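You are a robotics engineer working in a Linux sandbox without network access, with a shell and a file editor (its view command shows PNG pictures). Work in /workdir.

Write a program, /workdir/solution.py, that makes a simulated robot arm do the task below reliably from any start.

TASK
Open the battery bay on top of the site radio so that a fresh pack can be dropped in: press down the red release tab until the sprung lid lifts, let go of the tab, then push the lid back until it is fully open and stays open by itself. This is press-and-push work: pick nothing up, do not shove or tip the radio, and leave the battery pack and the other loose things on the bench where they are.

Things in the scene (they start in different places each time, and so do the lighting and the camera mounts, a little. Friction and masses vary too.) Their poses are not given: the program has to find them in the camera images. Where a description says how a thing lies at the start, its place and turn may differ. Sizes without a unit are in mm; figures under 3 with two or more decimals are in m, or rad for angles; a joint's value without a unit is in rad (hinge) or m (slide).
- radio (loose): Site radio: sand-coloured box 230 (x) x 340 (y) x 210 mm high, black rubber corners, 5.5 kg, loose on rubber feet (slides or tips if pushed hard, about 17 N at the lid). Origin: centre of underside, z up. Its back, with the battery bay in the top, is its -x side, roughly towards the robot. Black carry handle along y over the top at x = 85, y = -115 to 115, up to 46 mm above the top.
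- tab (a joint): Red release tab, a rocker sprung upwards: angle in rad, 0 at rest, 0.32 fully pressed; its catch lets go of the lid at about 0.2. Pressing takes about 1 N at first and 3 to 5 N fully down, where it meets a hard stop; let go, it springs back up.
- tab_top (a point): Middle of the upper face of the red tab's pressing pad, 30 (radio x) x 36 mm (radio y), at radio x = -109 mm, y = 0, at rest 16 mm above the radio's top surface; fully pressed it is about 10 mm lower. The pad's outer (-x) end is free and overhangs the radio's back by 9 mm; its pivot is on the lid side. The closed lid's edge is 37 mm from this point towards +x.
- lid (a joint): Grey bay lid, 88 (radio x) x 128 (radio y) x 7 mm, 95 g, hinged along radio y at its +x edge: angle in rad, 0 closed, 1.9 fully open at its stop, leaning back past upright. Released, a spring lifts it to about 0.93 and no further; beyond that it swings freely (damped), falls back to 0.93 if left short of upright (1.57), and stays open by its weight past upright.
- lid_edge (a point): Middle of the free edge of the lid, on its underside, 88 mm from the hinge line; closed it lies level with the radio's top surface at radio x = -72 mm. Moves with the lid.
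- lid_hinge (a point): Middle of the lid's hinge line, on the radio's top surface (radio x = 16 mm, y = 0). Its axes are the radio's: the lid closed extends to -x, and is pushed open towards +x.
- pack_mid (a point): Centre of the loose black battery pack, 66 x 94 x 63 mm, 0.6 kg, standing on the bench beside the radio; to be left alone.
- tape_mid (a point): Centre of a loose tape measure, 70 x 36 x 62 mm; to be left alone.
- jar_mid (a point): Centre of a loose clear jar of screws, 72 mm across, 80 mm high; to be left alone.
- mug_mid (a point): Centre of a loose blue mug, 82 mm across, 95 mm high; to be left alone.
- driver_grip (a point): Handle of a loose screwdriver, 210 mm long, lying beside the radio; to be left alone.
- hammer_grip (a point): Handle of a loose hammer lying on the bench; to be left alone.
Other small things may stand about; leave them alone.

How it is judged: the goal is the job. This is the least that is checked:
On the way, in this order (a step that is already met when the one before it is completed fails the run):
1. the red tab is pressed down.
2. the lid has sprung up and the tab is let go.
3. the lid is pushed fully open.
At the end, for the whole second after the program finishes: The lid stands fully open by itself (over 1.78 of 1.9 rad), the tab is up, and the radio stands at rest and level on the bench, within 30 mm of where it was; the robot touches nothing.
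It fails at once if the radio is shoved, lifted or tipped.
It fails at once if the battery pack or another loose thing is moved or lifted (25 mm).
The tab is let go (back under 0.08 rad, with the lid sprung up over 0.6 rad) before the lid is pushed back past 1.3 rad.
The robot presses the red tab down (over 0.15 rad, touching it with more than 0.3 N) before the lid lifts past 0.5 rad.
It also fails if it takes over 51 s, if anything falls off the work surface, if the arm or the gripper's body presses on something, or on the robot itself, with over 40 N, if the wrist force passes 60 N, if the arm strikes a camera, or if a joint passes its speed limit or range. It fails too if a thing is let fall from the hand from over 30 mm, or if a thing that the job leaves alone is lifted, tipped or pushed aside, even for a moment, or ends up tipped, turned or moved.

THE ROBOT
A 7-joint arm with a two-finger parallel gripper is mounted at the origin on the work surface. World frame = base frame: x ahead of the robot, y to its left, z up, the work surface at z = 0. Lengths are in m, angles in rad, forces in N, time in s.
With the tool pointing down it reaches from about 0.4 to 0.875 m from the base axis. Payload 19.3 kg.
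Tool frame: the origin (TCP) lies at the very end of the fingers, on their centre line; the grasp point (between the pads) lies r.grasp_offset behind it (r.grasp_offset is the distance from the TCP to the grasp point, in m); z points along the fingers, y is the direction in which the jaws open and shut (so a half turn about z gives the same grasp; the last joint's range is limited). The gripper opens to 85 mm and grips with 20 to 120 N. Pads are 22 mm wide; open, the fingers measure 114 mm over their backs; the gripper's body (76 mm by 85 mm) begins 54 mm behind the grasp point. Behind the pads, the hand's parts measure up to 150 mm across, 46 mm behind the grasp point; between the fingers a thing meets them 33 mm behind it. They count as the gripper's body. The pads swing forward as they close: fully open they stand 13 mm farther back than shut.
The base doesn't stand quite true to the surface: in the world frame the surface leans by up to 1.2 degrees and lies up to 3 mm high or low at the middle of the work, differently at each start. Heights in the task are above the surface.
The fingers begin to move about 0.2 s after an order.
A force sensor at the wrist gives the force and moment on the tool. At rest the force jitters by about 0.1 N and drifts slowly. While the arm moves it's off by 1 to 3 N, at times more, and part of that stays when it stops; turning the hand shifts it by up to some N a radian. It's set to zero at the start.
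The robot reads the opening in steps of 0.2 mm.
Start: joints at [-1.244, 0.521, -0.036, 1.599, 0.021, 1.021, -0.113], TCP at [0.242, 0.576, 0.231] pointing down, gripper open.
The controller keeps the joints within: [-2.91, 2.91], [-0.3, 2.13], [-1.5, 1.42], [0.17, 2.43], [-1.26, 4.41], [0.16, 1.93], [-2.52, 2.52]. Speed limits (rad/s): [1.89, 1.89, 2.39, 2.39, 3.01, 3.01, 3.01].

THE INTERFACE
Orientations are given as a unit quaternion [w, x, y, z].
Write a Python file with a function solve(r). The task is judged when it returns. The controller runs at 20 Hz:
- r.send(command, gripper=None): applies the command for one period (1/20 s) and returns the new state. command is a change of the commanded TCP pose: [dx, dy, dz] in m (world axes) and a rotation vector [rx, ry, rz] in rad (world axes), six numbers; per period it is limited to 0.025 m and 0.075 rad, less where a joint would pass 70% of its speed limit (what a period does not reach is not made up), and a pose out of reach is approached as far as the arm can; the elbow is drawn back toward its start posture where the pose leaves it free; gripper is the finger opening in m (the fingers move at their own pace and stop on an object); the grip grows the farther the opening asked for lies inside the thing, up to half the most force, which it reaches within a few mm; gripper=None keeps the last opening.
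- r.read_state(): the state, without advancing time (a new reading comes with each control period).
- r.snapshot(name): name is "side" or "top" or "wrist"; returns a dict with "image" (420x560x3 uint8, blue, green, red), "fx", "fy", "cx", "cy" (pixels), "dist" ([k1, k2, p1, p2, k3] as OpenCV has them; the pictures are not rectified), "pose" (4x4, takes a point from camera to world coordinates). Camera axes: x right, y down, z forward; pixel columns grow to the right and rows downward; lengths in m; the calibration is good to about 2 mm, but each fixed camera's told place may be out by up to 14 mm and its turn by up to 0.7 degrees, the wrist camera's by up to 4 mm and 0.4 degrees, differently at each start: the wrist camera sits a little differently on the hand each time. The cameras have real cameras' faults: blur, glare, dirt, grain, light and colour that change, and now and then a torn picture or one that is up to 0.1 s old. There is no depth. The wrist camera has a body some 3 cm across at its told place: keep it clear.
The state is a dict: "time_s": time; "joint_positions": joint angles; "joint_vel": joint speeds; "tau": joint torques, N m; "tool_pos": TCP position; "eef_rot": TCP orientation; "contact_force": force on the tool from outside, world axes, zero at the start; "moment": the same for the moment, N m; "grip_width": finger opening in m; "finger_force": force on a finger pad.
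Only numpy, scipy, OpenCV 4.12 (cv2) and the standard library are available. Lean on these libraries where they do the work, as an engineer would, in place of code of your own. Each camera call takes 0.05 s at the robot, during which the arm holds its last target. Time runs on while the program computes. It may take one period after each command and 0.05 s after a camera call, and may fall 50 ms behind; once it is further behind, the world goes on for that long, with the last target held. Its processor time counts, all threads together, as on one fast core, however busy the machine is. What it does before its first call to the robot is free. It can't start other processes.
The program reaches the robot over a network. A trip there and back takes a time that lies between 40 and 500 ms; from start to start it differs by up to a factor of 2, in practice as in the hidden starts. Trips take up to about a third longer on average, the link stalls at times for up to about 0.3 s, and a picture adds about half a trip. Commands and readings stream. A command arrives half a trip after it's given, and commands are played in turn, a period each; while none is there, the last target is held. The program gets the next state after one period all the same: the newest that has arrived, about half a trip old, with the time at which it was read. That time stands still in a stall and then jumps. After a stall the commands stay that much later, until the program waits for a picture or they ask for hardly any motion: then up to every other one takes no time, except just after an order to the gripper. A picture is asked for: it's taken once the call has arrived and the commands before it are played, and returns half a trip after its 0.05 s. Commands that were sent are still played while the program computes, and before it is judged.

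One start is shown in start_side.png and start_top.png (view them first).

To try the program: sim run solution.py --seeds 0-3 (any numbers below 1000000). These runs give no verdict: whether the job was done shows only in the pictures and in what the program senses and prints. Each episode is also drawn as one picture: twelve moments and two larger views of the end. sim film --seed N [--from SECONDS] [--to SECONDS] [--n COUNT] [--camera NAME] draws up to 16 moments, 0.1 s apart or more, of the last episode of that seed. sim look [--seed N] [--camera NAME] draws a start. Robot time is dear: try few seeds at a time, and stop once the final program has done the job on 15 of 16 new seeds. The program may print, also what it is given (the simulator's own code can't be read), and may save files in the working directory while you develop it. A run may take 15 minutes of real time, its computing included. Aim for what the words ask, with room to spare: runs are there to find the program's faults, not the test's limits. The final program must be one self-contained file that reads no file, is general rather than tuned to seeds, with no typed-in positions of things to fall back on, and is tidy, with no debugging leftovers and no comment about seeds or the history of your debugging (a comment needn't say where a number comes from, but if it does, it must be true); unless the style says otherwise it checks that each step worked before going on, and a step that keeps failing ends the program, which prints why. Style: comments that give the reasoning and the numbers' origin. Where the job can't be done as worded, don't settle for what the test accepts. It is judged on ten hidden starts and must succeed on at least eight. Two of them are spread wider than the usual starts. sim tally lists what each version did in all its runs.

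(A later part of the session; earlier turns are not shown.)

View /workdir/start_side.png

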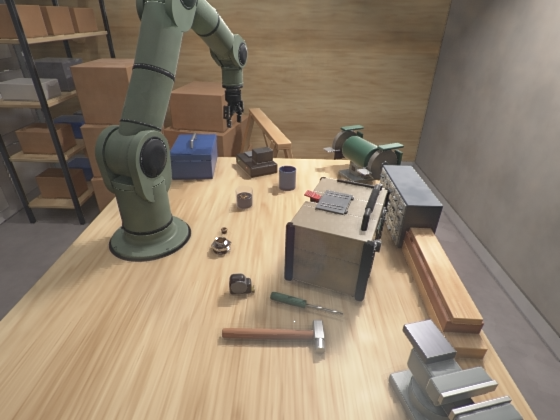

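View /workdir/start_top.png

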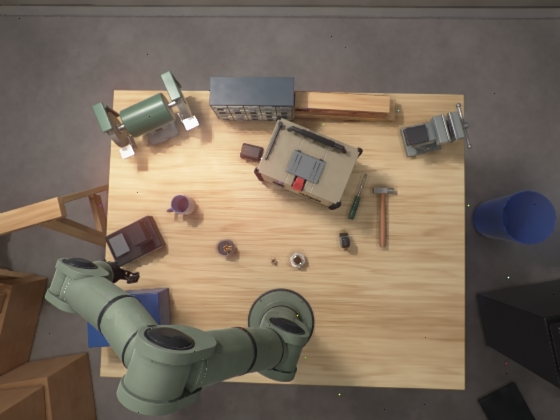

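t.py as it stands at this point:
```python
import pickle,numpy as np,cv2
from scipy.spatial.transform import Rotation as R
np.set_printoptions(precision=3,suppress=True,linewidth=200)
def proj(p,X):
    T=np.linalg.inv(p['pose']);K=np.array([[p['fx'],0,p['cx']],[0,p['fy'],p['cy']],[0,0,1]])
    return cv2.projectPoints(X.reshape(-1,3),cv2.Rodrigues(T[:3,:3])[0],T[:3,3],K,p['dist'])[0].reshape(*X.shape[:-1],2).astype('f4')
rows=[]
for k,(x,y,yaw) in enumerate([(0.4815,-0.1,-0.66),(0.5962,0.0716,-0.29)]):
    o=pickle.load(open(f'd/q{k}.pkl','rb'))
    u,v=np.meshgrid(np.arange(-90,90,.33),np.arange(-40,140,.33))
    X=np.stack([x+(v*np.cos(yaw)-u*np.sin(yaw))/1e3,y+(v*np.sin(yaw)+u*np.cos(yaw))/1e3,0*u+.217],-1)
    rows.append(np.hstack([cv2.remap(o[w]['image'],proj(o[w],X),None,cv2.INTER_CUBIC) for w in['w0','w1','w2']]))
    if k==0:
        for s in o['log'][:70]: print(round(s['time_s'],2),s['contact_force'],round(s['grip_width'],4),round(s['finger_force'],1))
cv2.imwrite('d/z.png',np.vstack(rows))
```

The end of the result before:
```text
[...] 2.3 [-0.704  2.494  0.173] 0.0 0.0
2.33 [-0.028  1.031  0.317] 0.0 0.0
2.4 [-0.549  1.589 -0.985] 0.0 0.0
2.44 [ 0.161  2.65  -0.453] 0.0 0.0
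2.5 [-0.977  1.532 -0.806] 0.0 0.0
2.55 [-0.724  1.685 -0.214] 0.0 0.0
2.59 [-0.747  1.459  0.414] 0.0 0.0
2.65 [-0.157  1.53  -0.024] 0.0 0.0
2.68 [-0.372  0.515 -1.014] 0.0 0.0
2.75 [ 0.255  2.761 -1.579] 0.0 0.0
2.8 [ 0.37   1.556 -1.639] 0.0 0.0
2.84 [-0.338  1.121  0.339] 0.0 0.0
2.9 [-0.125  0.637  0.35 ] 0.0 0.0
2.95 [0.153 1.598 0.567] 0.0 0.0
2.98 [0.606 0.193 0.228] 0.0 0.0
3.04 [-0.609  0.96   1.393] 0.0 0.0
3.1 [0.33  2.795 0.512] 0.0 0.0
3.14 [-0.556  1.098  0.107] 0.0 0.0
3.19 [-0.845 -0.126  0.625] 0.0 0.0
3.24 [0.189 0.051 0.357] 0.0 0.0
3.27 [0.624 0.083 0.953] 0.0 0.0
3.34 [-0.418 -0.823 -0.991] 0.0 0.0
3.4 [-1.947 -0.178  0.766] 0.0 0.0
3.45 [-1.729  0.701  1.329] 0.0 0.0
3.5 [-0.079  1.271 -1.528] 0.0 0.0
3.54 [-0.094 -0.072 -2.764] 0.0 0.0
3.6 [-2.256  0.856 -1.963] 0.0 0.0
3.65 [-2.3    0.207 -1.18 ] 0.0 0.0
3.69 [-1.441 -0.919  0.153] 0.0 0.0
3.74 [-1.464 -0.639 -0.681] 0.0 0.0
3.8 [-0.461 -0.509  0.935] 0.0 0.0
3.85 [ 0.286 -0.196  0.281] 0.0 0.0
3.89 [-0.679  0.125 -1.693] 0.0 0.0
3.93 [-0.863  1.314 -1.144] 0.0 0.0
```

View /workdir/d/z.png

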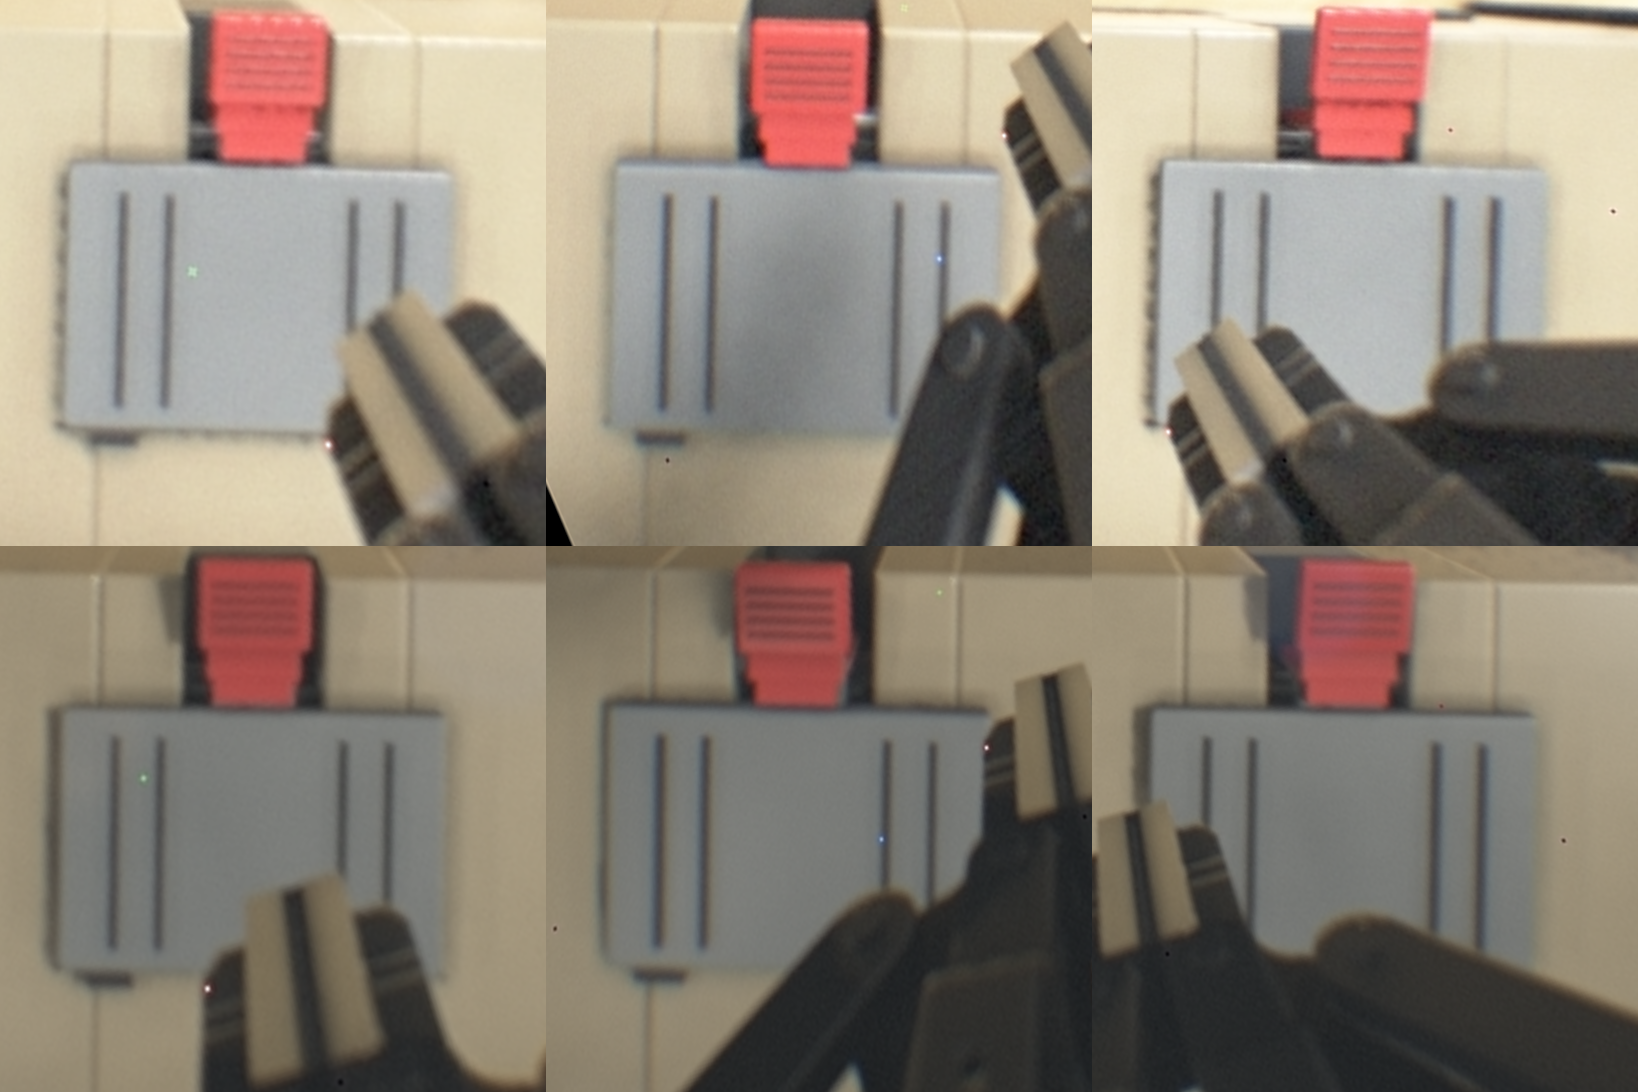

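```bash
cd /workdir; cat > vis.py <<'E'
import cv2
import numpy as np
from scipy.spatial.transform import Rotation

RADIO_H = 0.210
LID_T = 0.007

class Radio:
    def __init__(self, top, yaw):
        self.top = np.asarray(top, float); self.yaw = yaw
    def world(self, p):
        return self.top + np.asarray(p) @ Rotation.from_euler("z", self.yaw).as_matrix().T
    def local(self, p):
        return (np.asarray(p) - self.top) @ Rotation.from_euler("z", self.yaw).as_matrix()

def project(view, pts):
    cam = (pts - view["pose"][:3, 3]) @ view["pose"][:3, :3]
    K = np.array([[view["fx"], 0, view["cx"]], [0, view["fy"], view["cy"]], [0, 0, 1]])
    uv = cv2.projectPoints(cam.reshape(-1, 3), np.zeros(3), np.zeros(3), K, view["dist"])[0]
    return uv.reshape(*pts.shape[:-1], 2).astype(np.float32)

def plan_view(view, img, radio, x0, y0, shape, res):
    """rows: radio y, cols: radio x"""
    A = Rotation.from_euler("z", radio.yaw).as_matrix()
    o = radio.world([x0, y0, LID_T]) - view["pose"][:3, 3]
    H = view["pose"][:3, :3].T @ np.column_stack([A[:, 0] * res, A[:, 1] * res, o])
    K = np.array([[view["fx"], 0, view["cx"]], [0, view["fy"], view["cy"]], [0, 0, 1]])
    mx, my = cv2.initUndistortRectifyMap(K, view["dist"], np.linalg.inv(H), np.eye(3), shape[::-1], cv2.CV_32FC1)
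    return cv2.remap(img, mx, my, cv2.INTER_LINEAR, borderMode=cv2.BORDER_REPLICATE)

def cues(bgr, line_px):
    b, g, r = cv2.split(bgr.astype(np.float32) + 8)
    s = b + g + r
    red = np.clip((r - 2 * g + b) / s, 0, 0.25)
    cool = (b - g) / s + (b - g - np.abs(b-g)) * 0
    lum = np.log(s)
    dark = cv2.morphologyEx(lum, cv2.MORPH_BLACKHAT, np.ones((line_px, line_px), np.uint8))
    return red, cool, np.minimum(dark, 0.5)

SAND, GREY, RED, BLACK = (130, 165, 185), (150, 142, 138), (60, 55, 205), (45, 45, 45)
MARKS = [(-115, -72, -23, 23, 0, BLACK), (-72, 16, -64, 64, 7, GREY)] + \
    [(-62, 8, y - 1.5, y + 1.5, 7, (70,70,70)) for y in (-45.5, -30.5, 30.5, 45.5)] + \
    [(-94, -73, -15, 15, 12, RED), (-124, -94, -18, 18, 16, RED), (74, 96, -115, 115, 40, BLACK)]

def template(window, res, eye):
    x0, x1, y0, y1 = window
    n = (round((x1 - x0) / res), round((y1 - y0) / res)); k = 4
    img = np.full((n[1] * k, n[0] * k, 3), SAND, np.uint8)
    for xa, xb, ya, yb, z, colour in MARKS:
        c = np.array([[xa, ya], [xb, yb]]) / 1000
        c = eye[:2] + (c - eye[:2]) * (eye[2] - LID_T) / (eye[2] - z / 1000)
        a, b = np.round(((c - [x0, y0]) / res + 0.5) * k).astype(int)
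        cv2.rectangle(img, tuple(a.tolist()), tuple((b - 1).tolist()), colour, -1)
    return cv2.GaussianBlur(cv2.resize(img, n, interpolation=cv2.INTER_AREA), (0, 0), 0.8)

def match(view, guess, reach, turns, res, window, line, eye=None, dbg=None):
    line_px = 2 * round(line / res / 2) + 1
    eye = guess.local(view["pose"][:3, 3]) if eye is None else eye
    T = template(window, res, eye); model = cues(T, line_px)
    m = round(reach / res)
    shape = (T.shape[0] + 2 * m, T.shape[1] + 2 * m)
    img = cv2.medianBlur(view["image"], 3) if 0 else view["image"]
    best = (-1, None)
    for turn in turns:
        trial = Radio(guess.top, guess.yaw + turn)
        P = plan_view(view, img, trial, window[0] - m * res, window[2] - m * res, shape, res)
        maps = [cv2.matchTemplate(a, b, cv2.TM_CCOEFF_NORMED) for a, b in zip(cues(P, line_px), model)]
        _, score, _, (i, j) = cv2.minMaxLoc(sum(maps) / 3)
        if score > best[0]:
            best = (score, Radio(trial.world([(i - m) * res, (j - m) * res, 0]), trial.yaw), [round(float(q[j, i]),2) for q in maps], P[j:j+T.shape[0], i:i+T.shape[1]], T)
    return best
BAY = (-0.130, 0.030, -0.085, 0.085)
TOP = (-0.130, 0.110, -0.130, 0.130)
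E
cat > t.py <<'E'
import pickle,time
from vis import *
cv2.setNumThreads(1)
np.set_printoptions(precision=4,suppress=True,linewidth=200)
ims=[]
def show(n,b,t):
    print(n,round(b[0],2),b[2],b[1].top,round(np.degrees(b[1].yaw),1),round(time.time()-t,2))
    ims.append(np.vstack([cv2.resize(x,(200,200)) for x in b[3:]]))
rows=[]
for k in range(2):
    o=pickle.load(open(f'd/q{k}.pkl','rb'));ims=[]
    t=time.time();b=match(o['top'],Radio([.65,0,.21],0),.4,np.radians(np.arange(-80,81,5)),.005,TOP,.04,np.array([0,0,1.3]));show('top',b,t)
    for w in ['w0','w1','w2']:
        t=time.time();c=match(o[w],b[1],.1,np.radians(np.arange(-15,16,3)),.002,BAY,.01);show(w,c,t)
        t=time.time();c=match(o[w],c[1],.008,np.radians(np.arange(-3,3.1,.5)),.001,BAY,.01);show(w,c,t)
    rows.append(np.hstack(ims))
cv2.imwrite('d/z.png',np.vstack(rows))
E
python3 t.py; sim look --seed 5 --camera top
```

View /workdir/d/z.png

```text
top 0.91 [0.94, 0.95, 0.85] [ 0.5541 -0.161   0.21  ] -40.0 0.08
w0 0.79 [0.96, 0.83, 0.58] [ 0.5467 -0.1574  0.21  ] -40.0 0.02
w0 0.8 [0.97, 0.83, 0.61] [ 0.5467 -0.1574  0.21  ] -39.0 0.05
w1 0.75 [0.96, 0.8, 0.49] [ 0.5451 -0.1561  0.21  ] -40.0 0.02
w1 0.77 [0.97, 0.79, 0.53] [ 0.5459 -0.1567  0.21  ] -39.0 0.05
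w2 0.67 [0.95, 0.71, 0.37] [ 0.5451 -0.1561  0.21  ] -40.0 0.02
w2 0.67 [0.94, 0.69, 0.39] [ 0.5457 -0.1553  0.21  ] -39.0 0.05
top 0.85 [0.9, 0.87, 0.79] [0.6919 0.0405 0.21  ] -15.0 0.07
w0 0.8 [0.98, 0.83, 0.59] [0.6748 0.0398 0.21  ] -18.0 0.02
w0 0.8 [0.97, 0.82, 0.6] [0.6758 0.0395 0.21  ] -17.5 0.06
w1 0.77 [0.97, 0.73, 0.62] [0.6748 0.0398 0.21  ] -18.0 0.02
w1 0.75 [0.97, 0.72, 0.57] [0.6748 0.0398 0.21  ] -17.5 0.05
w2 0.7 [0.96, 0.65, 0.48] [0.6748 0.0398 0.21  ] -18.0 0.02
w2 0.71 [0.96, 0.64, 0.51] [0.6758 0.0395 0.21  ] -17.5 0.05
picture: /workdir/pics/look_4.png
```

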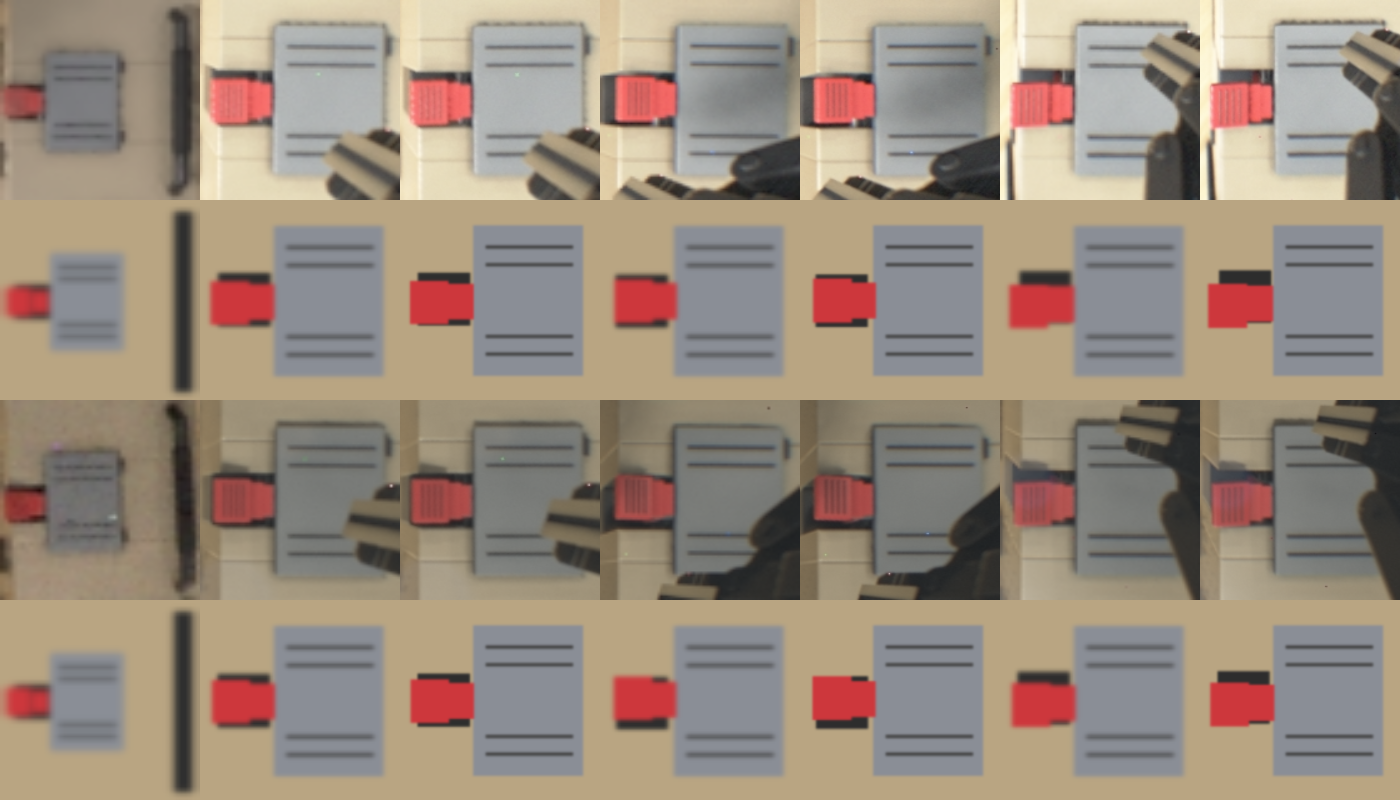

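```bash
cd /workdir; cat vis.py > probe.py; cat >> probe.py <<'E'
import pickle,os
R=Rotation
def rot(s): q=s['eef_rot']; return R.from_quat([*q[1:],q[0]])
def down(yaw): return R.from_euler('z',yaw)*R.from_euler('y',np.pi)
def solve(r):
    np.set_printoptions(precision=2,suppress=True,linewidth=200)
    s=r.read_state(); log=[]; out={}
    out['top']=r.snapshot('top')
    rad=match(out['top'],Radio([.65,0,.21],0),.4,np.radians(np.arange(-80,81,5)),.005,TOP,.04,np.array([0,0,1.3]))[1]
    st={'p':s['tool_pos'].copy(),'R':rot(s)}
    def go(p,Rr,v=0.3,g=None,wait=8,tmin=.3):
        d=p-st['p']; w=(Rr*st['R'].inv()).as_rotvec()
        n=int(max(np.linalg.norm(d)/v,np.linalg.norm(w)/0.8,tmin)*20*1.57)
        f=(1-np.cos(np.linspace(0,np.pi,n+1)))/2
        for k in np.diff(f): log.append(r.send(np.r_[d*k,w*k],g))
        st['p']=p;st['R']=Rr
        for k in range(wait): log.append(r.send(np.zeros(6)))
        return log[-1]
    go(st['p']+[0.05,-0.05,0.17],st['R'],g=0.0,wait=0)
    L=lambda *p: rad.world(np.array(p)/1000)
    go(L(27,0,210),down(rad.yaw)); out['a']=r.snapshot('wrist')
    b=match(out['a'],rad,.1,np.radians(np.arange(-15,16,3)),.002,BAY,.01);rad=b[1];print(b[:3])
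    go(L(-3,0,110),down(rad.yaw)); out['b']=r.snapshot('wrist')
    b=match(out['b'],rad,.012,np.radians(np.arange(-3,3.1,.5)),.001,BAY,.01);rad=b[1];print(b[:3])
    D=down(rad.yaw);out['rad']=(rad.top,rad.yaw)
    go(L(-116,0,60),D,wait=0);f0=go(L(-116,0,24),D,wait=12)['contact_force']
    for z in np.arange(22,-4,-1.5):
        s=go(L(-116,0,z),D,tmin=.1,wait=7);f=s['contact_force']-f0
        print(round(s['time_s'],2),z,rad.local(s['tool_pos'])*1000,f)
        if f[2]>8:break
    out['p']=r.snapshot('wrist');out['ps']=r.snapshot('side')
    go(L(-116,0,120),D,wait=0);go(L(27,0,210),D);out['c']=r.snapshot('wrist');out['cs']=r.snapshot('side')
    go(L(-75,0,120),D,wait=0);f0=go(L(-70,0,52),D)['contact_force'];out['e']=r.snapshot('wrist')
    for th in [.85,1,1.15,1.3,1.45,1.57,1.65,1.72,1.78,1.82,1.85,1.88,1.9,1.92,1.94,1.96,1.98,2.0]:
        z=88*np.sin(min(th,np.pi/2))-18; x=16-(88*np.cos(th) if th<np.pi/2 else z/np.tan(th))-11
        s=go(L(x,0,z),D,v=.05,tmin=.1,wait=7);f=down(rad.yaw).inv().apply(s['contact_force']-f0)
        print(round(s['time_s'],2),th,round(x,1),rad.local(s['tool_pos'])*1000,f)
        if f[0]>3.5:break
    out['f']=r.snapshot('wrist')
    go(L(-10,0,110),D,wait=0);go(L(27,0,210),D);out['g']=r.snapshot('wrist');out['gs']=r.snapshot('side')
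    out['log']=log
    k=len([f for f in os.listdir('d') if f.startswith('q')])
    pickle.dump(out,open('d/q%d.pkl'%k,'wb'))
    cv2.imwrite('d/v%d.png'%k,np.vstack([np.hstack([out[a]['image'] for a in b]) for b in [('a','b','p'),('c','cs','e'),('f','g','gs')]]))
E
sim run probe.py --seeds 1
```

```bash
cd /workdir; mkdir -p tops; for s in $(seq 10 39); do f=$(sim look --seed $s --camera top | awk '{print $2}'); mv $f tops/$s.png; done
cat > t2.py <<'E'
import pickle,glob
from vis import *
np.set_printoptions(precision=3,suppress=True,linewidth=200)
v=pickle.load(open('d/q1.pkl','rb'))['top'];ims=[]
for f in sorted(glob.glob('tops/*')):
    v['image']=cv2.imread(f)
    b=match(v,Radio([.65,0,.21],0),.4,np.radians(np.arange(-80,81,5)),.005,TOP,.04,np.array([0,0,1.3]))
    print(f,v['image'].shape,round(b[0],2),b[2],b[1].top,round(np.degrees(b[1].yaw)))
    im=v['image'].copy();cv2.polylines(im,[project(v,b[1].world([[-.115,-.17,0],[.115,-.17,0],[.115,.17,0],[-.115,.17,0]])).astype(int)],True,(0,255,0))
    ims.append(im[70:290,150:410])
cv2.imwrite('d/z.png',np.vstack([np.hstack(ims[i:i+6]) for i in range(0,30,6)]))
E
python3 t2.py
```

```text
seed 1: ran (29.88 s, 0.05 s of it while the program computed)
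  peaks (forces smoothed over 0.04 s; joint_speed as a share of its limit): {'wrist_N': 21.22, 'joint_speed': 0.46}
  printed:
    (0.8325870633125305, <program.Radio object at 0x7f44a5d8ba70>, [0.96, 0.91, 0.63])
    (0.8515569567680359, <program.Radio object at 0x7f44a5d93650>, [0.96, 0.92, 0.68])
    8.64 22.0 [-115.88    0.29   22.47] [-0.46  0.13  0.12]
    9.13 20.5 [-115.86    0.28   20.99] [-0.41  0.12 -0.03]
    9.66 19.0 [-115.85    0.28   19.51] [-0.28 -0.08  0.13]
    10.16 17.5 [-115.85    0.28   18.01] [-0.31 -0.1   0.05]
    10.64 16.0 [-115.89    0.26   16.54] [-0.88 -0.09  1.07]
    11.15 14.5 [-115.88    0.26   15.02] [-1.52 -0.17  1.56]
    11.66 13.0 [-115.86    0.27   13.51] [-2.07 -0.59  2.31]
    12.15 11.5 [-115.88    0.27   12.  ] [-2.72 -0.52  2.74]
    12.65 10.0 [-115.9     0.27   10.5 ] [-3.4  -0.38  3.75]
    13.15 8.5 [-116.15    0.24    9.06] [-6.9  -0.82  7.43]
    13.65 7.0 [-117.05    0.18    7.57] [-13.93  -1.23  13.63]
    19.1 0.85 -53.1 [-52.97   0.28  48.57] [ 0.18 -0.24  0.22]
    19.87 1 -42.5 [-42.45   0.28  56.53] [ 0.45 -0.17  0.03]
    20.62 1.15 -30.9 [-30.85   0.28  62.79] [ 0.25 -0.23  0.04]
    21.36 1.3 -18.5 [-18.42   0.28  67.25] [ 0.09 -0.05  0.24]
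    22.11 1.45 -5.6 [-5.47  0.27 69.81] [0.   0.04 0.17]
    22.76 1.57 4.9 [ 5.13  0.3  70.4 ] [ 0.04 -0.06 -0.19]
    23.27 1.65 10.6 [10.8   0.37 70.22] [-0.04  0.07  0.02]
    23.77 1.72 15.5 [15.76  0.34 70.39] [-0.13 -0.1   0.04]
    24.27 1.78 19.9 [20.09  0.35 70.29] [ 0.11 -0.22 -0.08]
    24.76 1.82 22.8 [23.04  0.32 70.44] [-0.23  0.03  0.14]
    25.26 1.85 25.1 [25.28  0.32 70.43] [-0.12 -0.06 -0.12]
    25.73 1.88 27.4 [27.6   0.31 70.45] [-0.21 -0.16  0.1 ]
    26.27 1.9 28.9 [28.5   0.23 70.42] [ 5.83  0.16 -1.5 ]
seed 1 drawn, picture: /workdir/pics/film_4_1.png
1 run
```

```text
tops/10.png (420, 560, 3) 0.89 [0.9, 0.92, 0.86] [0.601 0.017 0.21 ] 10
tops/11.png (420, 560, 3) 0.89 [0.95, 0.87, 0.84] [ 0.617 -0.127  0.21 ] -55
tops/12.png (420, 560, 3) 0.87 [0.93, 0.9, 0.77] [0.54  0.025 0.21 ] 0
tops/13.png (420, 560, 3) 0.9 [0.94, 0.9, 0.86] [0.585 0.075 0.21 ] 0
tops/14.png (420, 560, 3) 0.9 [0.97, 0.92, 0.8] [ 0.623 -0.133  0.21 ] -5
tops/15.png (420, 560, 3) 0.87 [0.95, 0.9, 0.76] [0.652 0.01  0.21 ] -10
tops/16.png (420, 560, 3) 0.88 [0.94, 0.9, 0.81] [0.612 0.047 0.21 ] 15
tops/17.png (420, 560, 3) 0.87 [0.87, 0.93, 0.82] [ 0.644 -0.01   0.21 ] -5
tops/18.png (420, 560, 3) 0.9 [0.95, 0.9, 0.85] [ 0.584 -0.015  0.21 ] -35
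tops/19.png (420, 560, 3) 0.84 [0.95, 0.87, 0.71] [0.578 0.095 0.21 ] -20
tops/20.png (420, 560, 3) 0.89 [0.92, 0.93, 0.82] [ 0.555 -0.114  0.21 ] -20
tops/21.png (420, 560, 3) 0.86 [0.93, 0.86, 0.79] [ 0.645 -0.005  0.21 ] 0
tops/22.png (420, 560, 3) 0.8 [0.87, 0.88, 0.65] [0.722 0.037 0.21 ] 20
tops/23.png (420, 560, 3) 0.73 [0.63, 0.86, 0.68] [ 0.595 -0.005  0.21 ] 0
tops/24.png (420, 560, 3) 0.87 [0.95, 0.87, 0.78] [ 0.67  -0.003  0.21 ] -10
tops/25.png (420, 560, 3) 0.86 [0.92, 0.9, 0.75] [ 0.71  -0.104  0.21 ] -15
tops/26.png (420, 560, 3) 0.9 [0.91, 0.94, 0.85] [ 0.615 -0.049  0.21 ] 30
tops/27.png (420, 560, 3) 0.82 [0.92, 0.9, 0.64] [0.675 0.039 0.21 ] -20
tops/28.png (420, 560, 3) 0.86 [0.96, 0.88, 0.73] [0.592 0.009 0.21 ] -40
tops/29.png (420, 560, 3) 0.86 [0.89, 0.9, 0.78] [ 0.554 -0.201  0.21 ] -10
tops/30.png (420, 560, 3) 0.86 [0.95, 0.89, 0.74] [ 0.554 -0.029  0.21 ] -10
tops/31.png (420, 560, 3) 0.85 [0.91, 0.88, 0.74] [ 0.615 -0.052  0.21 ] -5
tops/32.png (420, 560, 3) 0.86 [0.87, 0.89, 0.83] [0.731 0.027 0.21 ] 15
tops/33.png (420, 560, 3) 0.83 [0.91, 0.89, 0.7] [ 0.685 -0.02   0.21 ] -30
tops/34.png (420, 560, 3) 0.84 [0.93, 0.78, 0.8] [0.528 0.101 0.21 ] -5
tops/35.png (420, 560, 3) 0.9 [0.94, 0.94, 0.81] [ 0.605 -0.101  0.21 ] 30
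tops/36.png (420, 560, 3) 0.88 [0.94, 0.94, 0.77] [0.595 0.011 0.21 ] 15
tops/37.png (420, 560, 3) 0.88 [0.92, 0.91, 0.81] [ 0.559 -0.087  0.21 ] 10
tops/38.png (420, 560, 3) 0.83 [0.9, 0.9, 0.69] [ 0.559 -0.146  0.21 ] -15
tops/39.png (420, 560, 3) 0.87 [0.9, 0.84, 0.87] [0.553 0.062 0.21 ] -15
```

View /workdir/d/v2.png

View /workdir/d/z.png

View /workdir/pics/film_4_1.png

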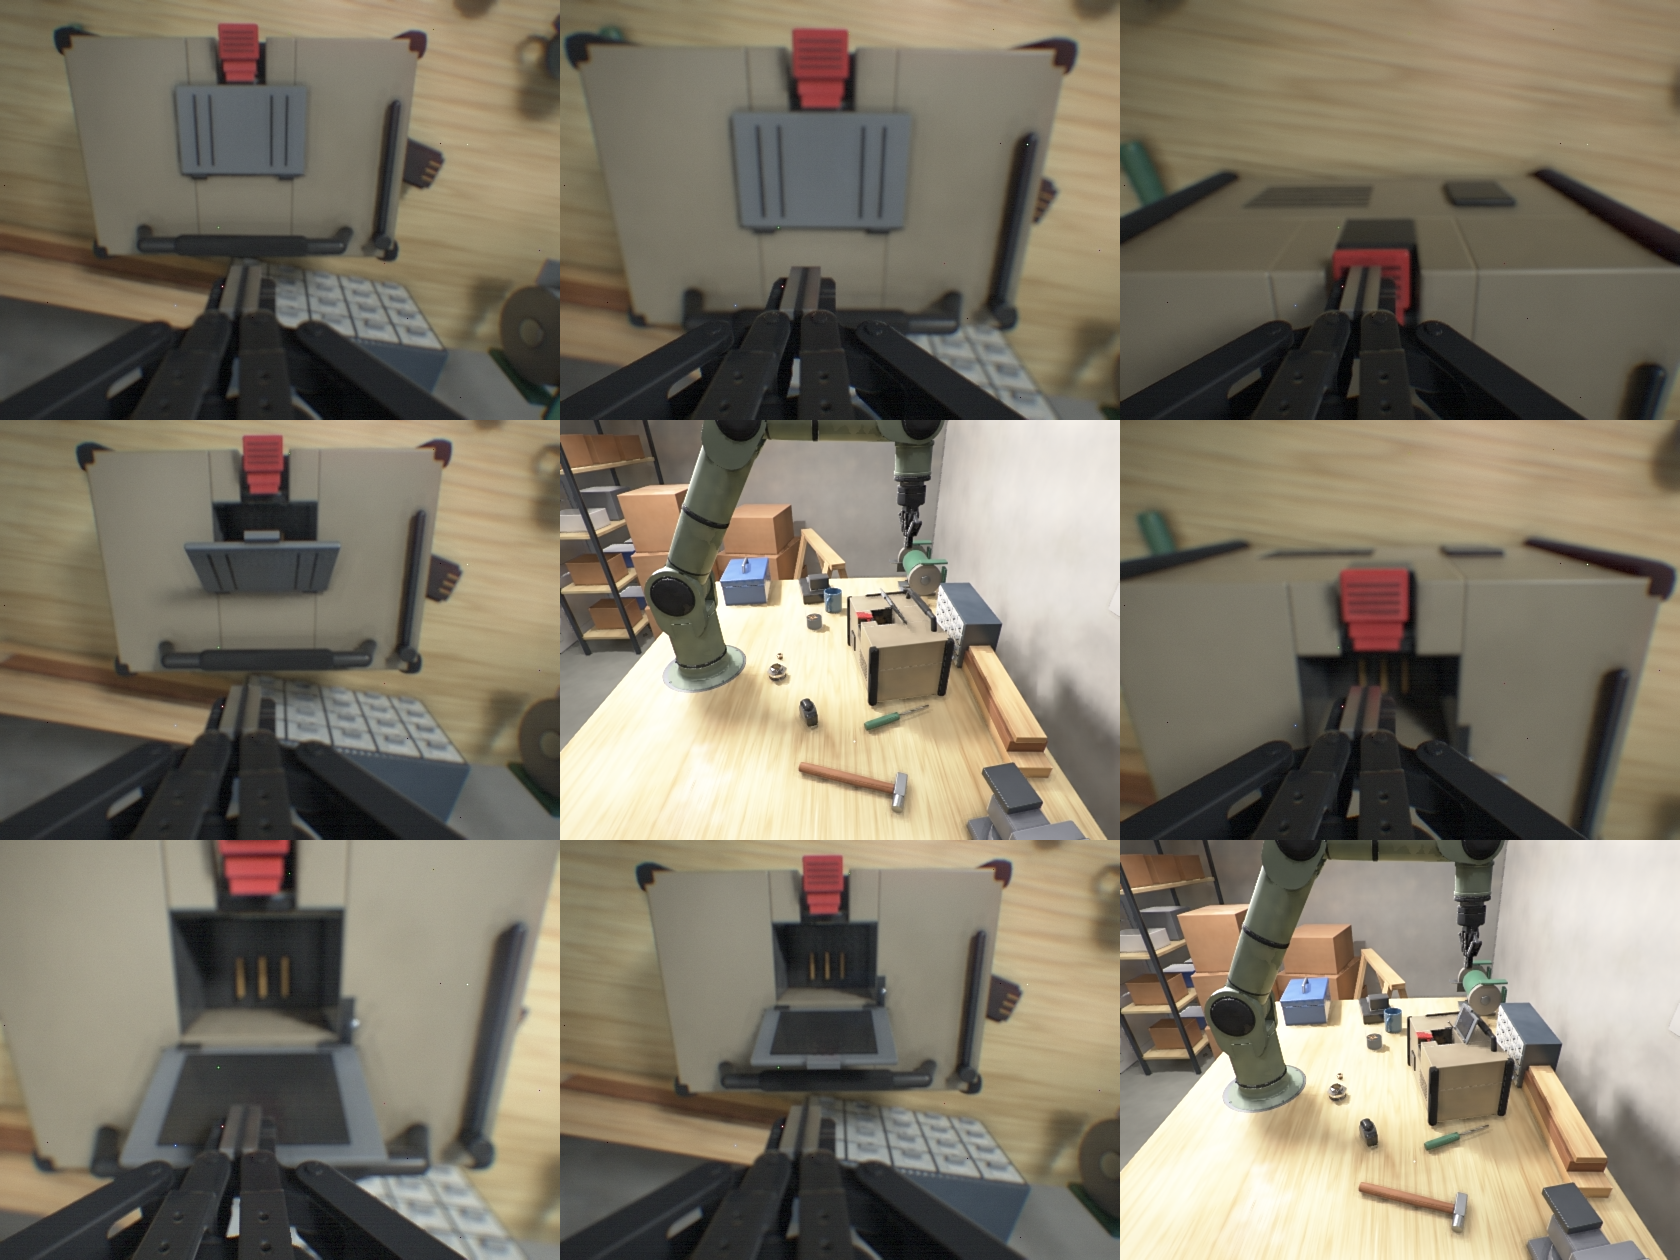

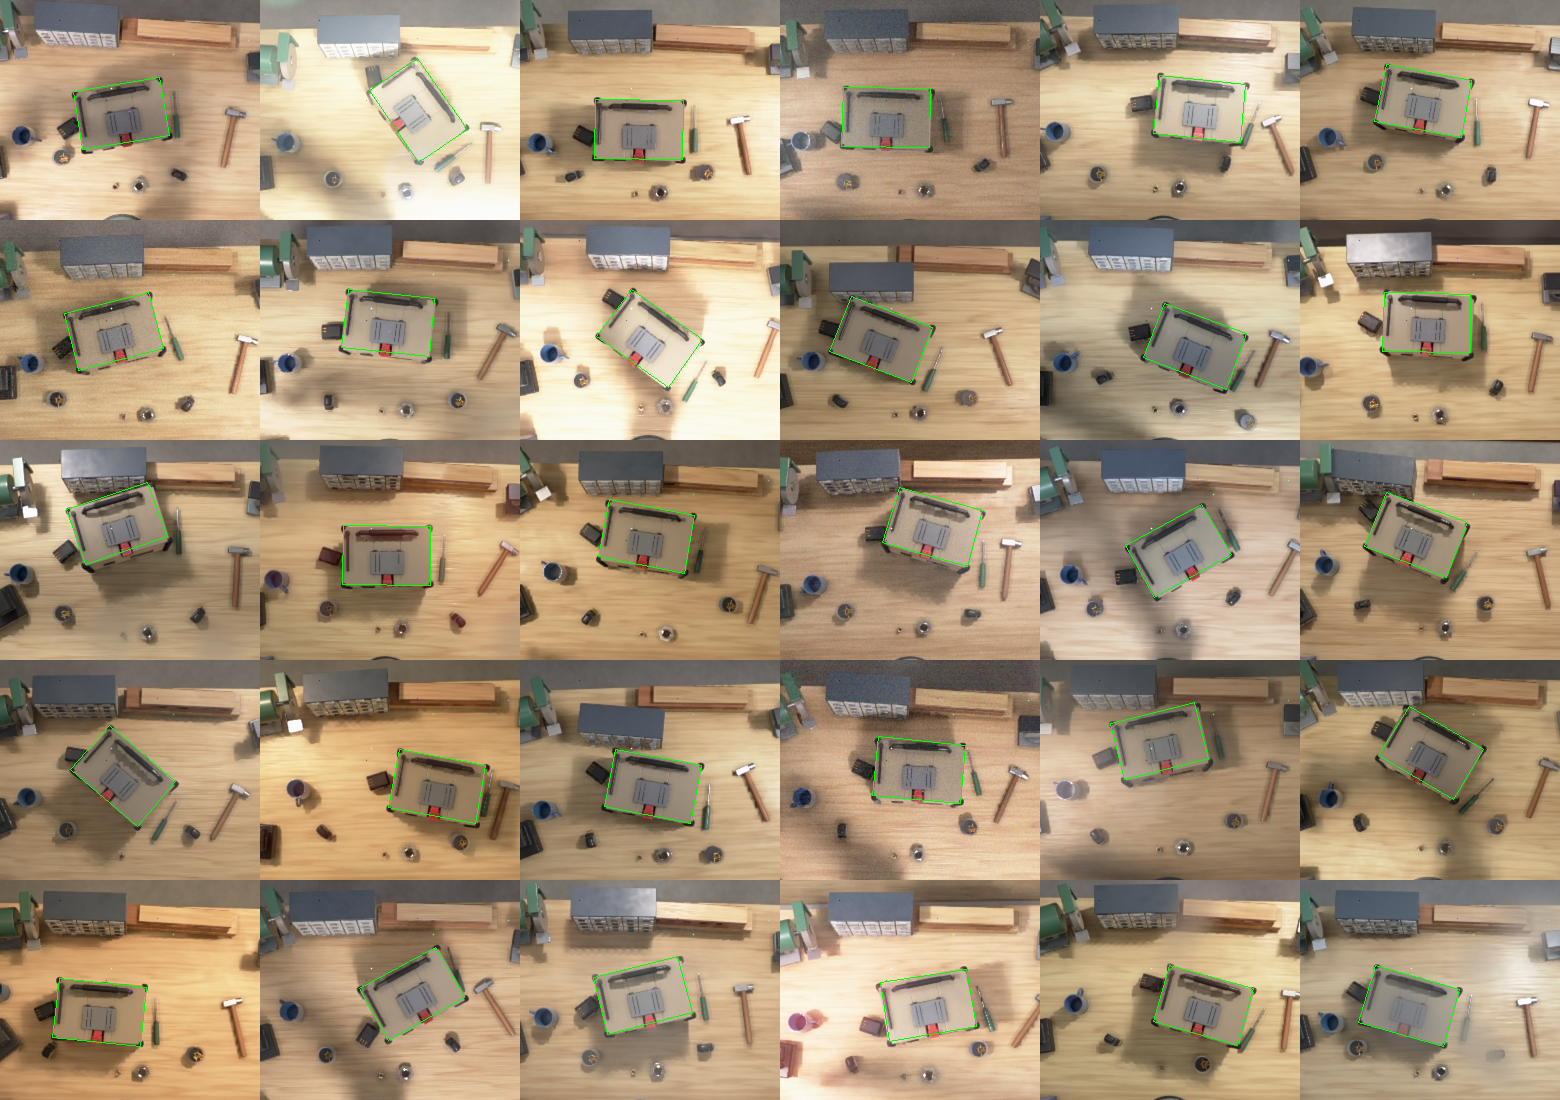

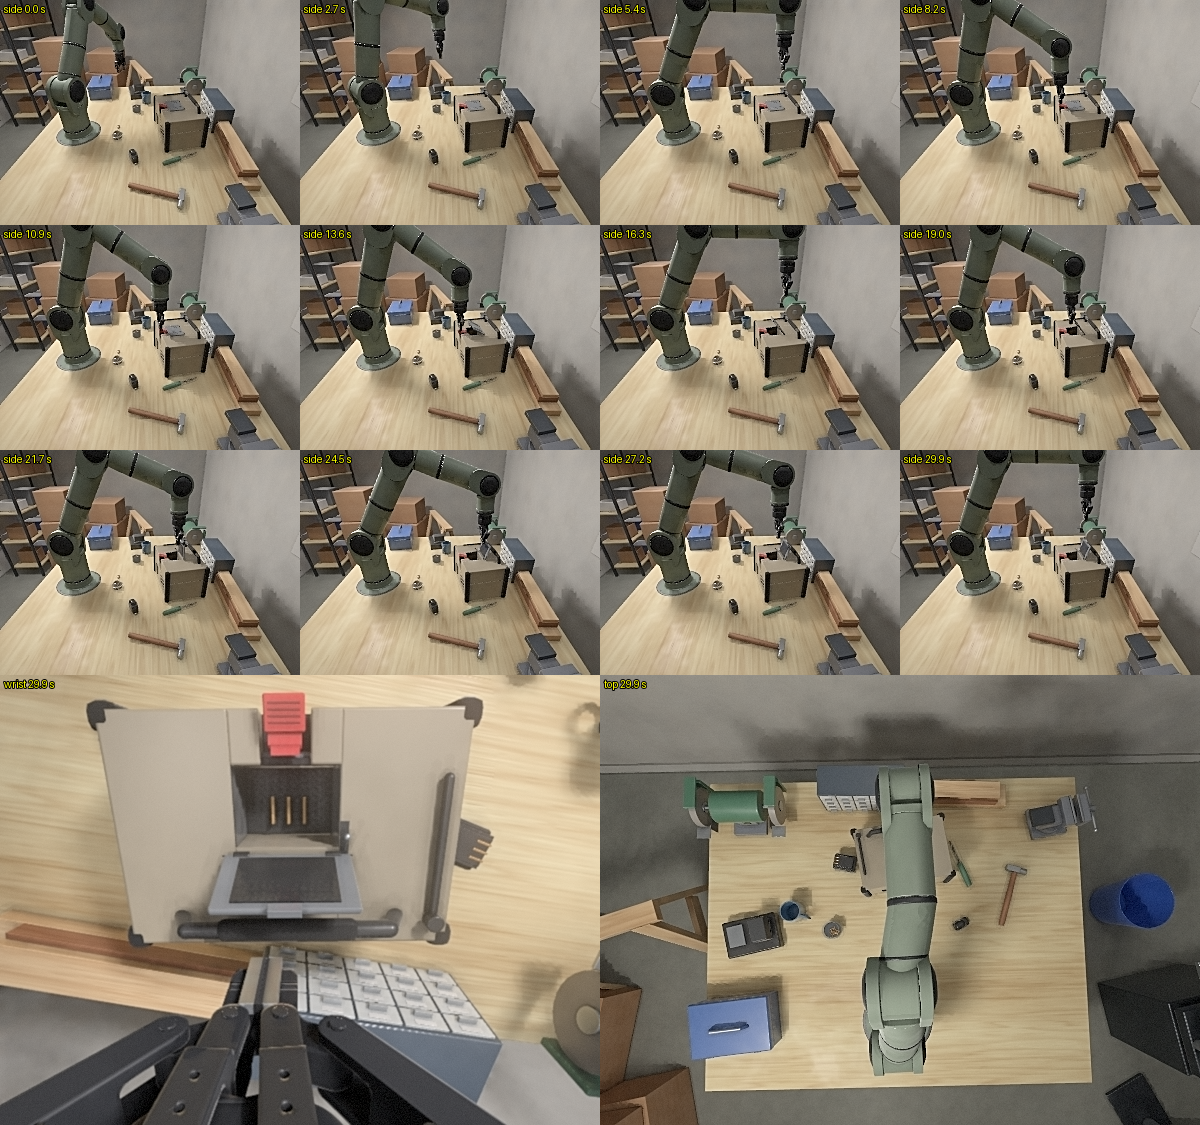

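```bash
cd /workdir; cat > t.py <<'E'
import pickle
from vis import *
np.set_printoptions(precision=2,suppress=True,linewidth=200)
o=pickle.load(open('d/q2.pkl','rb'));rad=Radio(*o['rad']);print(o['rad'])
for s in o['log']:
    t=s['time_s']
    if 10<t<11.2 or 25.2<t<26.6: print(round(t,2),rad.local(s['tool_pos'])*1e3,s['contact_force'])
for s in o['log'][::25]: print(round(s['time_s'],2),s['tool_pos'],s['joint_positions'])
import vis
vis.LID_T=0
ims=[plan_view(o[k],o[k]['image'],rad,-.13,-.1,(400,480),.0005) for k in 'cg']
# underside of the open lid
v=o['g'];u,w=np.meshgrid(np.arange(-20,220)*.0005*1,np.arange(400)*.0005-.1)
X=rad.world(np.stack([.016-u*np.cos(1.9),w,u*np.sin(1.9)],-1))
ims.append(cv2.remap(v['image'],project(v,X),None,cv2.INTER_CUBIC))
cv2.imwrite('d/z.png',cv2.convertScaleAbs(np.hstack(ims),alpha=1.5))
E
python3 t.py; sim film --seed 1 --from 11.4 --to 14.4 --n 16 --camera side
```

View /workdir/d/z.png

```text
(array([ 0.67, -0.04,  0.21]), np.float64(0.15707963267948966))
10.06 [-115.9     0.3    17.89] [0.47 0.56 0.02]
10.08 [-115.9     0.29   17.92] [0.61 0.49 0.04]
10.16 [-115.85    0.28   18.01] [0.42 0.43 0.13]
10.21 [-115.83    0.28   18.04] [0.47 0.52 0.17]
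10.25 [-115.82    0.27   18.06] [0.51 0.46 0.04]
10.28 [-115.82    0.27   18.07] [ 0.52  0.42 -0.08]
10.35 [-115.79    0.27   17.94] [0.6  0.29 0.23]
10.41 [-115.73    0.26   17.25] [0.57 0.32 0.45]
10.45 [-115.83    0.26   16.68] [-0.97  0.36  2.68]
10.51 [-115.99    0.26   16.38] [-0.47  0.36  1.95]
10.56 [-115.98    0.26   16.44] [-0.29  0.44  1.49]
10.6 [-115.93    0.26   16.5 ] [-0.13  0.51  1.46]
10.64 [-115.89    0.26   16.54] [-0.14  0.43  1.15]
10.7 [-115.86    0.26   16.56] [-0.27  0.48  1.39]
10.76 [-115.84    0.26   16.57] [-0.3   0.51  1.14]
10.81 [-115.83    0.27   16.58] [-0.24  0.48  1.16]
10.85 [-115.8     0.26   16.44] [-0.95  0.76  2.28]
10.91 [-115.81    0.25   15.76] [-1.29  0.55  3.24]
10.96 [-115.91    0.25   15.09] [-1.86  0.36  3.42]
10.99 [-115.99    0.26   14.88] [-1.85  0.03  2.56]
11.06 [-116.      0.26   14.91] [-1.5   0.31  2.5 ]
11.11 [-115.93    0.26   14.98] [-1.02  0.39  2.13]
11.15 [-115.88    0.26   15.02] [-0.78  0.35  1.65]
11.19 [-115.83    0.27   15.04] [-0.78  0.43  1.78]
25.22 [25.33  0.33 70.45] [0.57 0.75 0.12]
25.26 [25.28  0.32 70.43] [0.57 0.66 0.18]
25.31 [25.24  0.31 70.41] [0.62 0.63 0.16]
25.37 [25.22  0.31 70.41] [0.51 0.69 0.14]
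25.42 [25.21  0.31 70.41] [0.41 0.76 0.11]
25.46 [25.45  0.29 70.44] [-0.26  0.58 -0.19]
25.52 [26.58  0.24 70.52] [ 0.29  0.72 -0.73]
25.56 [27.44  0.27 70.53] [ 1.24  0.55 -0.08]
25.62 [27.81  0.33 70.48] [0.32 0.62 0.15]
25.67 [27.71  0.33 70.45] [ 0.53  0.6  -0.02]
25.69 [27.66  0.32 70.44] [ 0.61  0.7  -0.06]
25.73 [27.6   0.31 70.45] [ 0.67  0.57 -0.05]
25.82 [27.54  0.3  70.5 ] [ 0.49  0.74 -0.01]
25.87 [27.52  0.29 70.53] [ 0.56  0.84 -0.02]
25.91 [27.52  0.29 70.55] [ 0.6   0.76 -0.03]
25.97 [27.75  0.27 70.58] [0.47 0.72 0.1 ]
26.0 [28.11  0.25 70.6 ] [-1.85  0.42  0.25]
26.07 [28.6   0.25 70.45] [-6.15 -0.42  1.58]
26.12 [28.57  0.24 70.37] [-5.91 -0.34  2.22]
26.17 [28.52  0.23 70.38] [-5.6  -0.05  1.89]
26.22 [28.51  0.23 70.41] [-5.42 -0.03  1.65]
26.27 [28.5   0.23 70.42] [-5.35 -0.06  1.56]
26.59 [28.49  0.23 70.42] [-5.36  0.02  1.48]
0.23 [0.24 0.58 0.23] [-1.24  0.52 -0.04  1.6   0.02  1.02 -0.11]
1.47 [0.29 0.52 0.4 ] [-1.15  0.36 -0.01  1.42  0.    1.36  0.02]
2.73 [0.44 0.33 0.41] [-0.78  0.26  0.05  1.55 -0.01  1.34  0.66]
3.98 [0.64 0.05 0.42] [-0.23  0.44  0.1   1.26 -0.04  1.44  1.54]
5.49 [ 0.69 -0.01  0.41] [-0.1   0.53  0.06  1.14 -0.03  1.48  1.7 ]
7.0 [ 0.59 -0.05  0.29] [-0.03  0.42  0.02  1.61 -0.01  1.1   1.72]
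8.24 [ 0.56 -0.05  0.23] [-0.01  0.42 -0.01  1.77  0.    0.96  1.72]
9.51 [ 0.56 -0.05  0.23] [ 0.01  0.42 -0.02  1.77  0.01  0.95  1.71]
10.76 [ 0.56 -0.05  0.23] [ 0.01  0.43 -0.03  1.77  0.01  0.94  1.7 ]
12.01 [ 0.56 -0.05  0.22] [ 0.02  0.43 -0.04  1.78  0.02  0.93  1.7 ]
13.26 [ 0.56 -0.05  0.22] [ 0.02  0.43 -0.04  1.78  0.02  0.93  1.7 ]
15.03 [ 0.57 -0.05  0.34] [ 0.01  0.34 -0.04  1.6   0.01  1.2   1.7 ]
16.76 [ 0.69 -0.03  0.41] [-0.03  0.53 -0.02  1.13  0.01  1.48  1.68]
18.02 [ 0.61 -0.05  0.26] [ 0.    0.46 -0.03  1.61  0.02  1.07  1.69]
19.52 [ 0.63 -0.04  0.26] [-0.    0.5  -0.03  1.55  0.02  1.1   1.69]
20.77 [ 0.64 -0.04  0.27] [-0.01  0.52 -0.03  1.5   0.02  1.13  1.69]
22.02 [ 0.67 -0.04  0.28] [-0.02  0.55 -0.03  1.41  0.01  1.17  1.68]
23.27 [ 0.68 -0.03  0.28] [-0.02  0.58 -0.03  1.36  0.01  1.2   1.68]
24.52 [ 0.69 -0.03  0.28] [-0.03  0.6  -0.02  1.33  0.01  1.21  1.68]
25.73 [ 0.7  -0.03  0.28] [-0.03  0.61 -0.02  1.31  0.01  1.22  1.68]
27.29 [ 0.66 -0.04  0.33] [-0.02  0.52 -0.02  1.36  0.01  1.27  1.69]
picture: /workdir/pics/part_0_1.png
```

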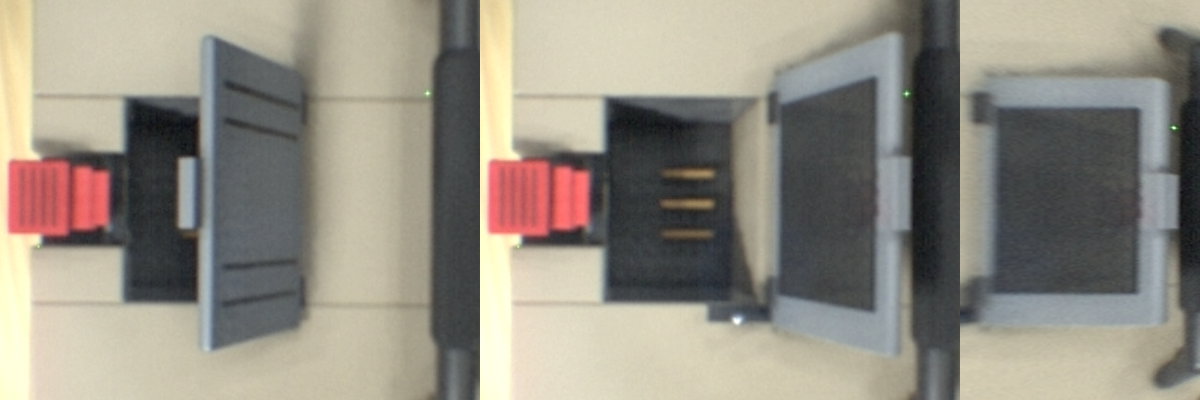

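View /workdir/pics/part_0_1.png

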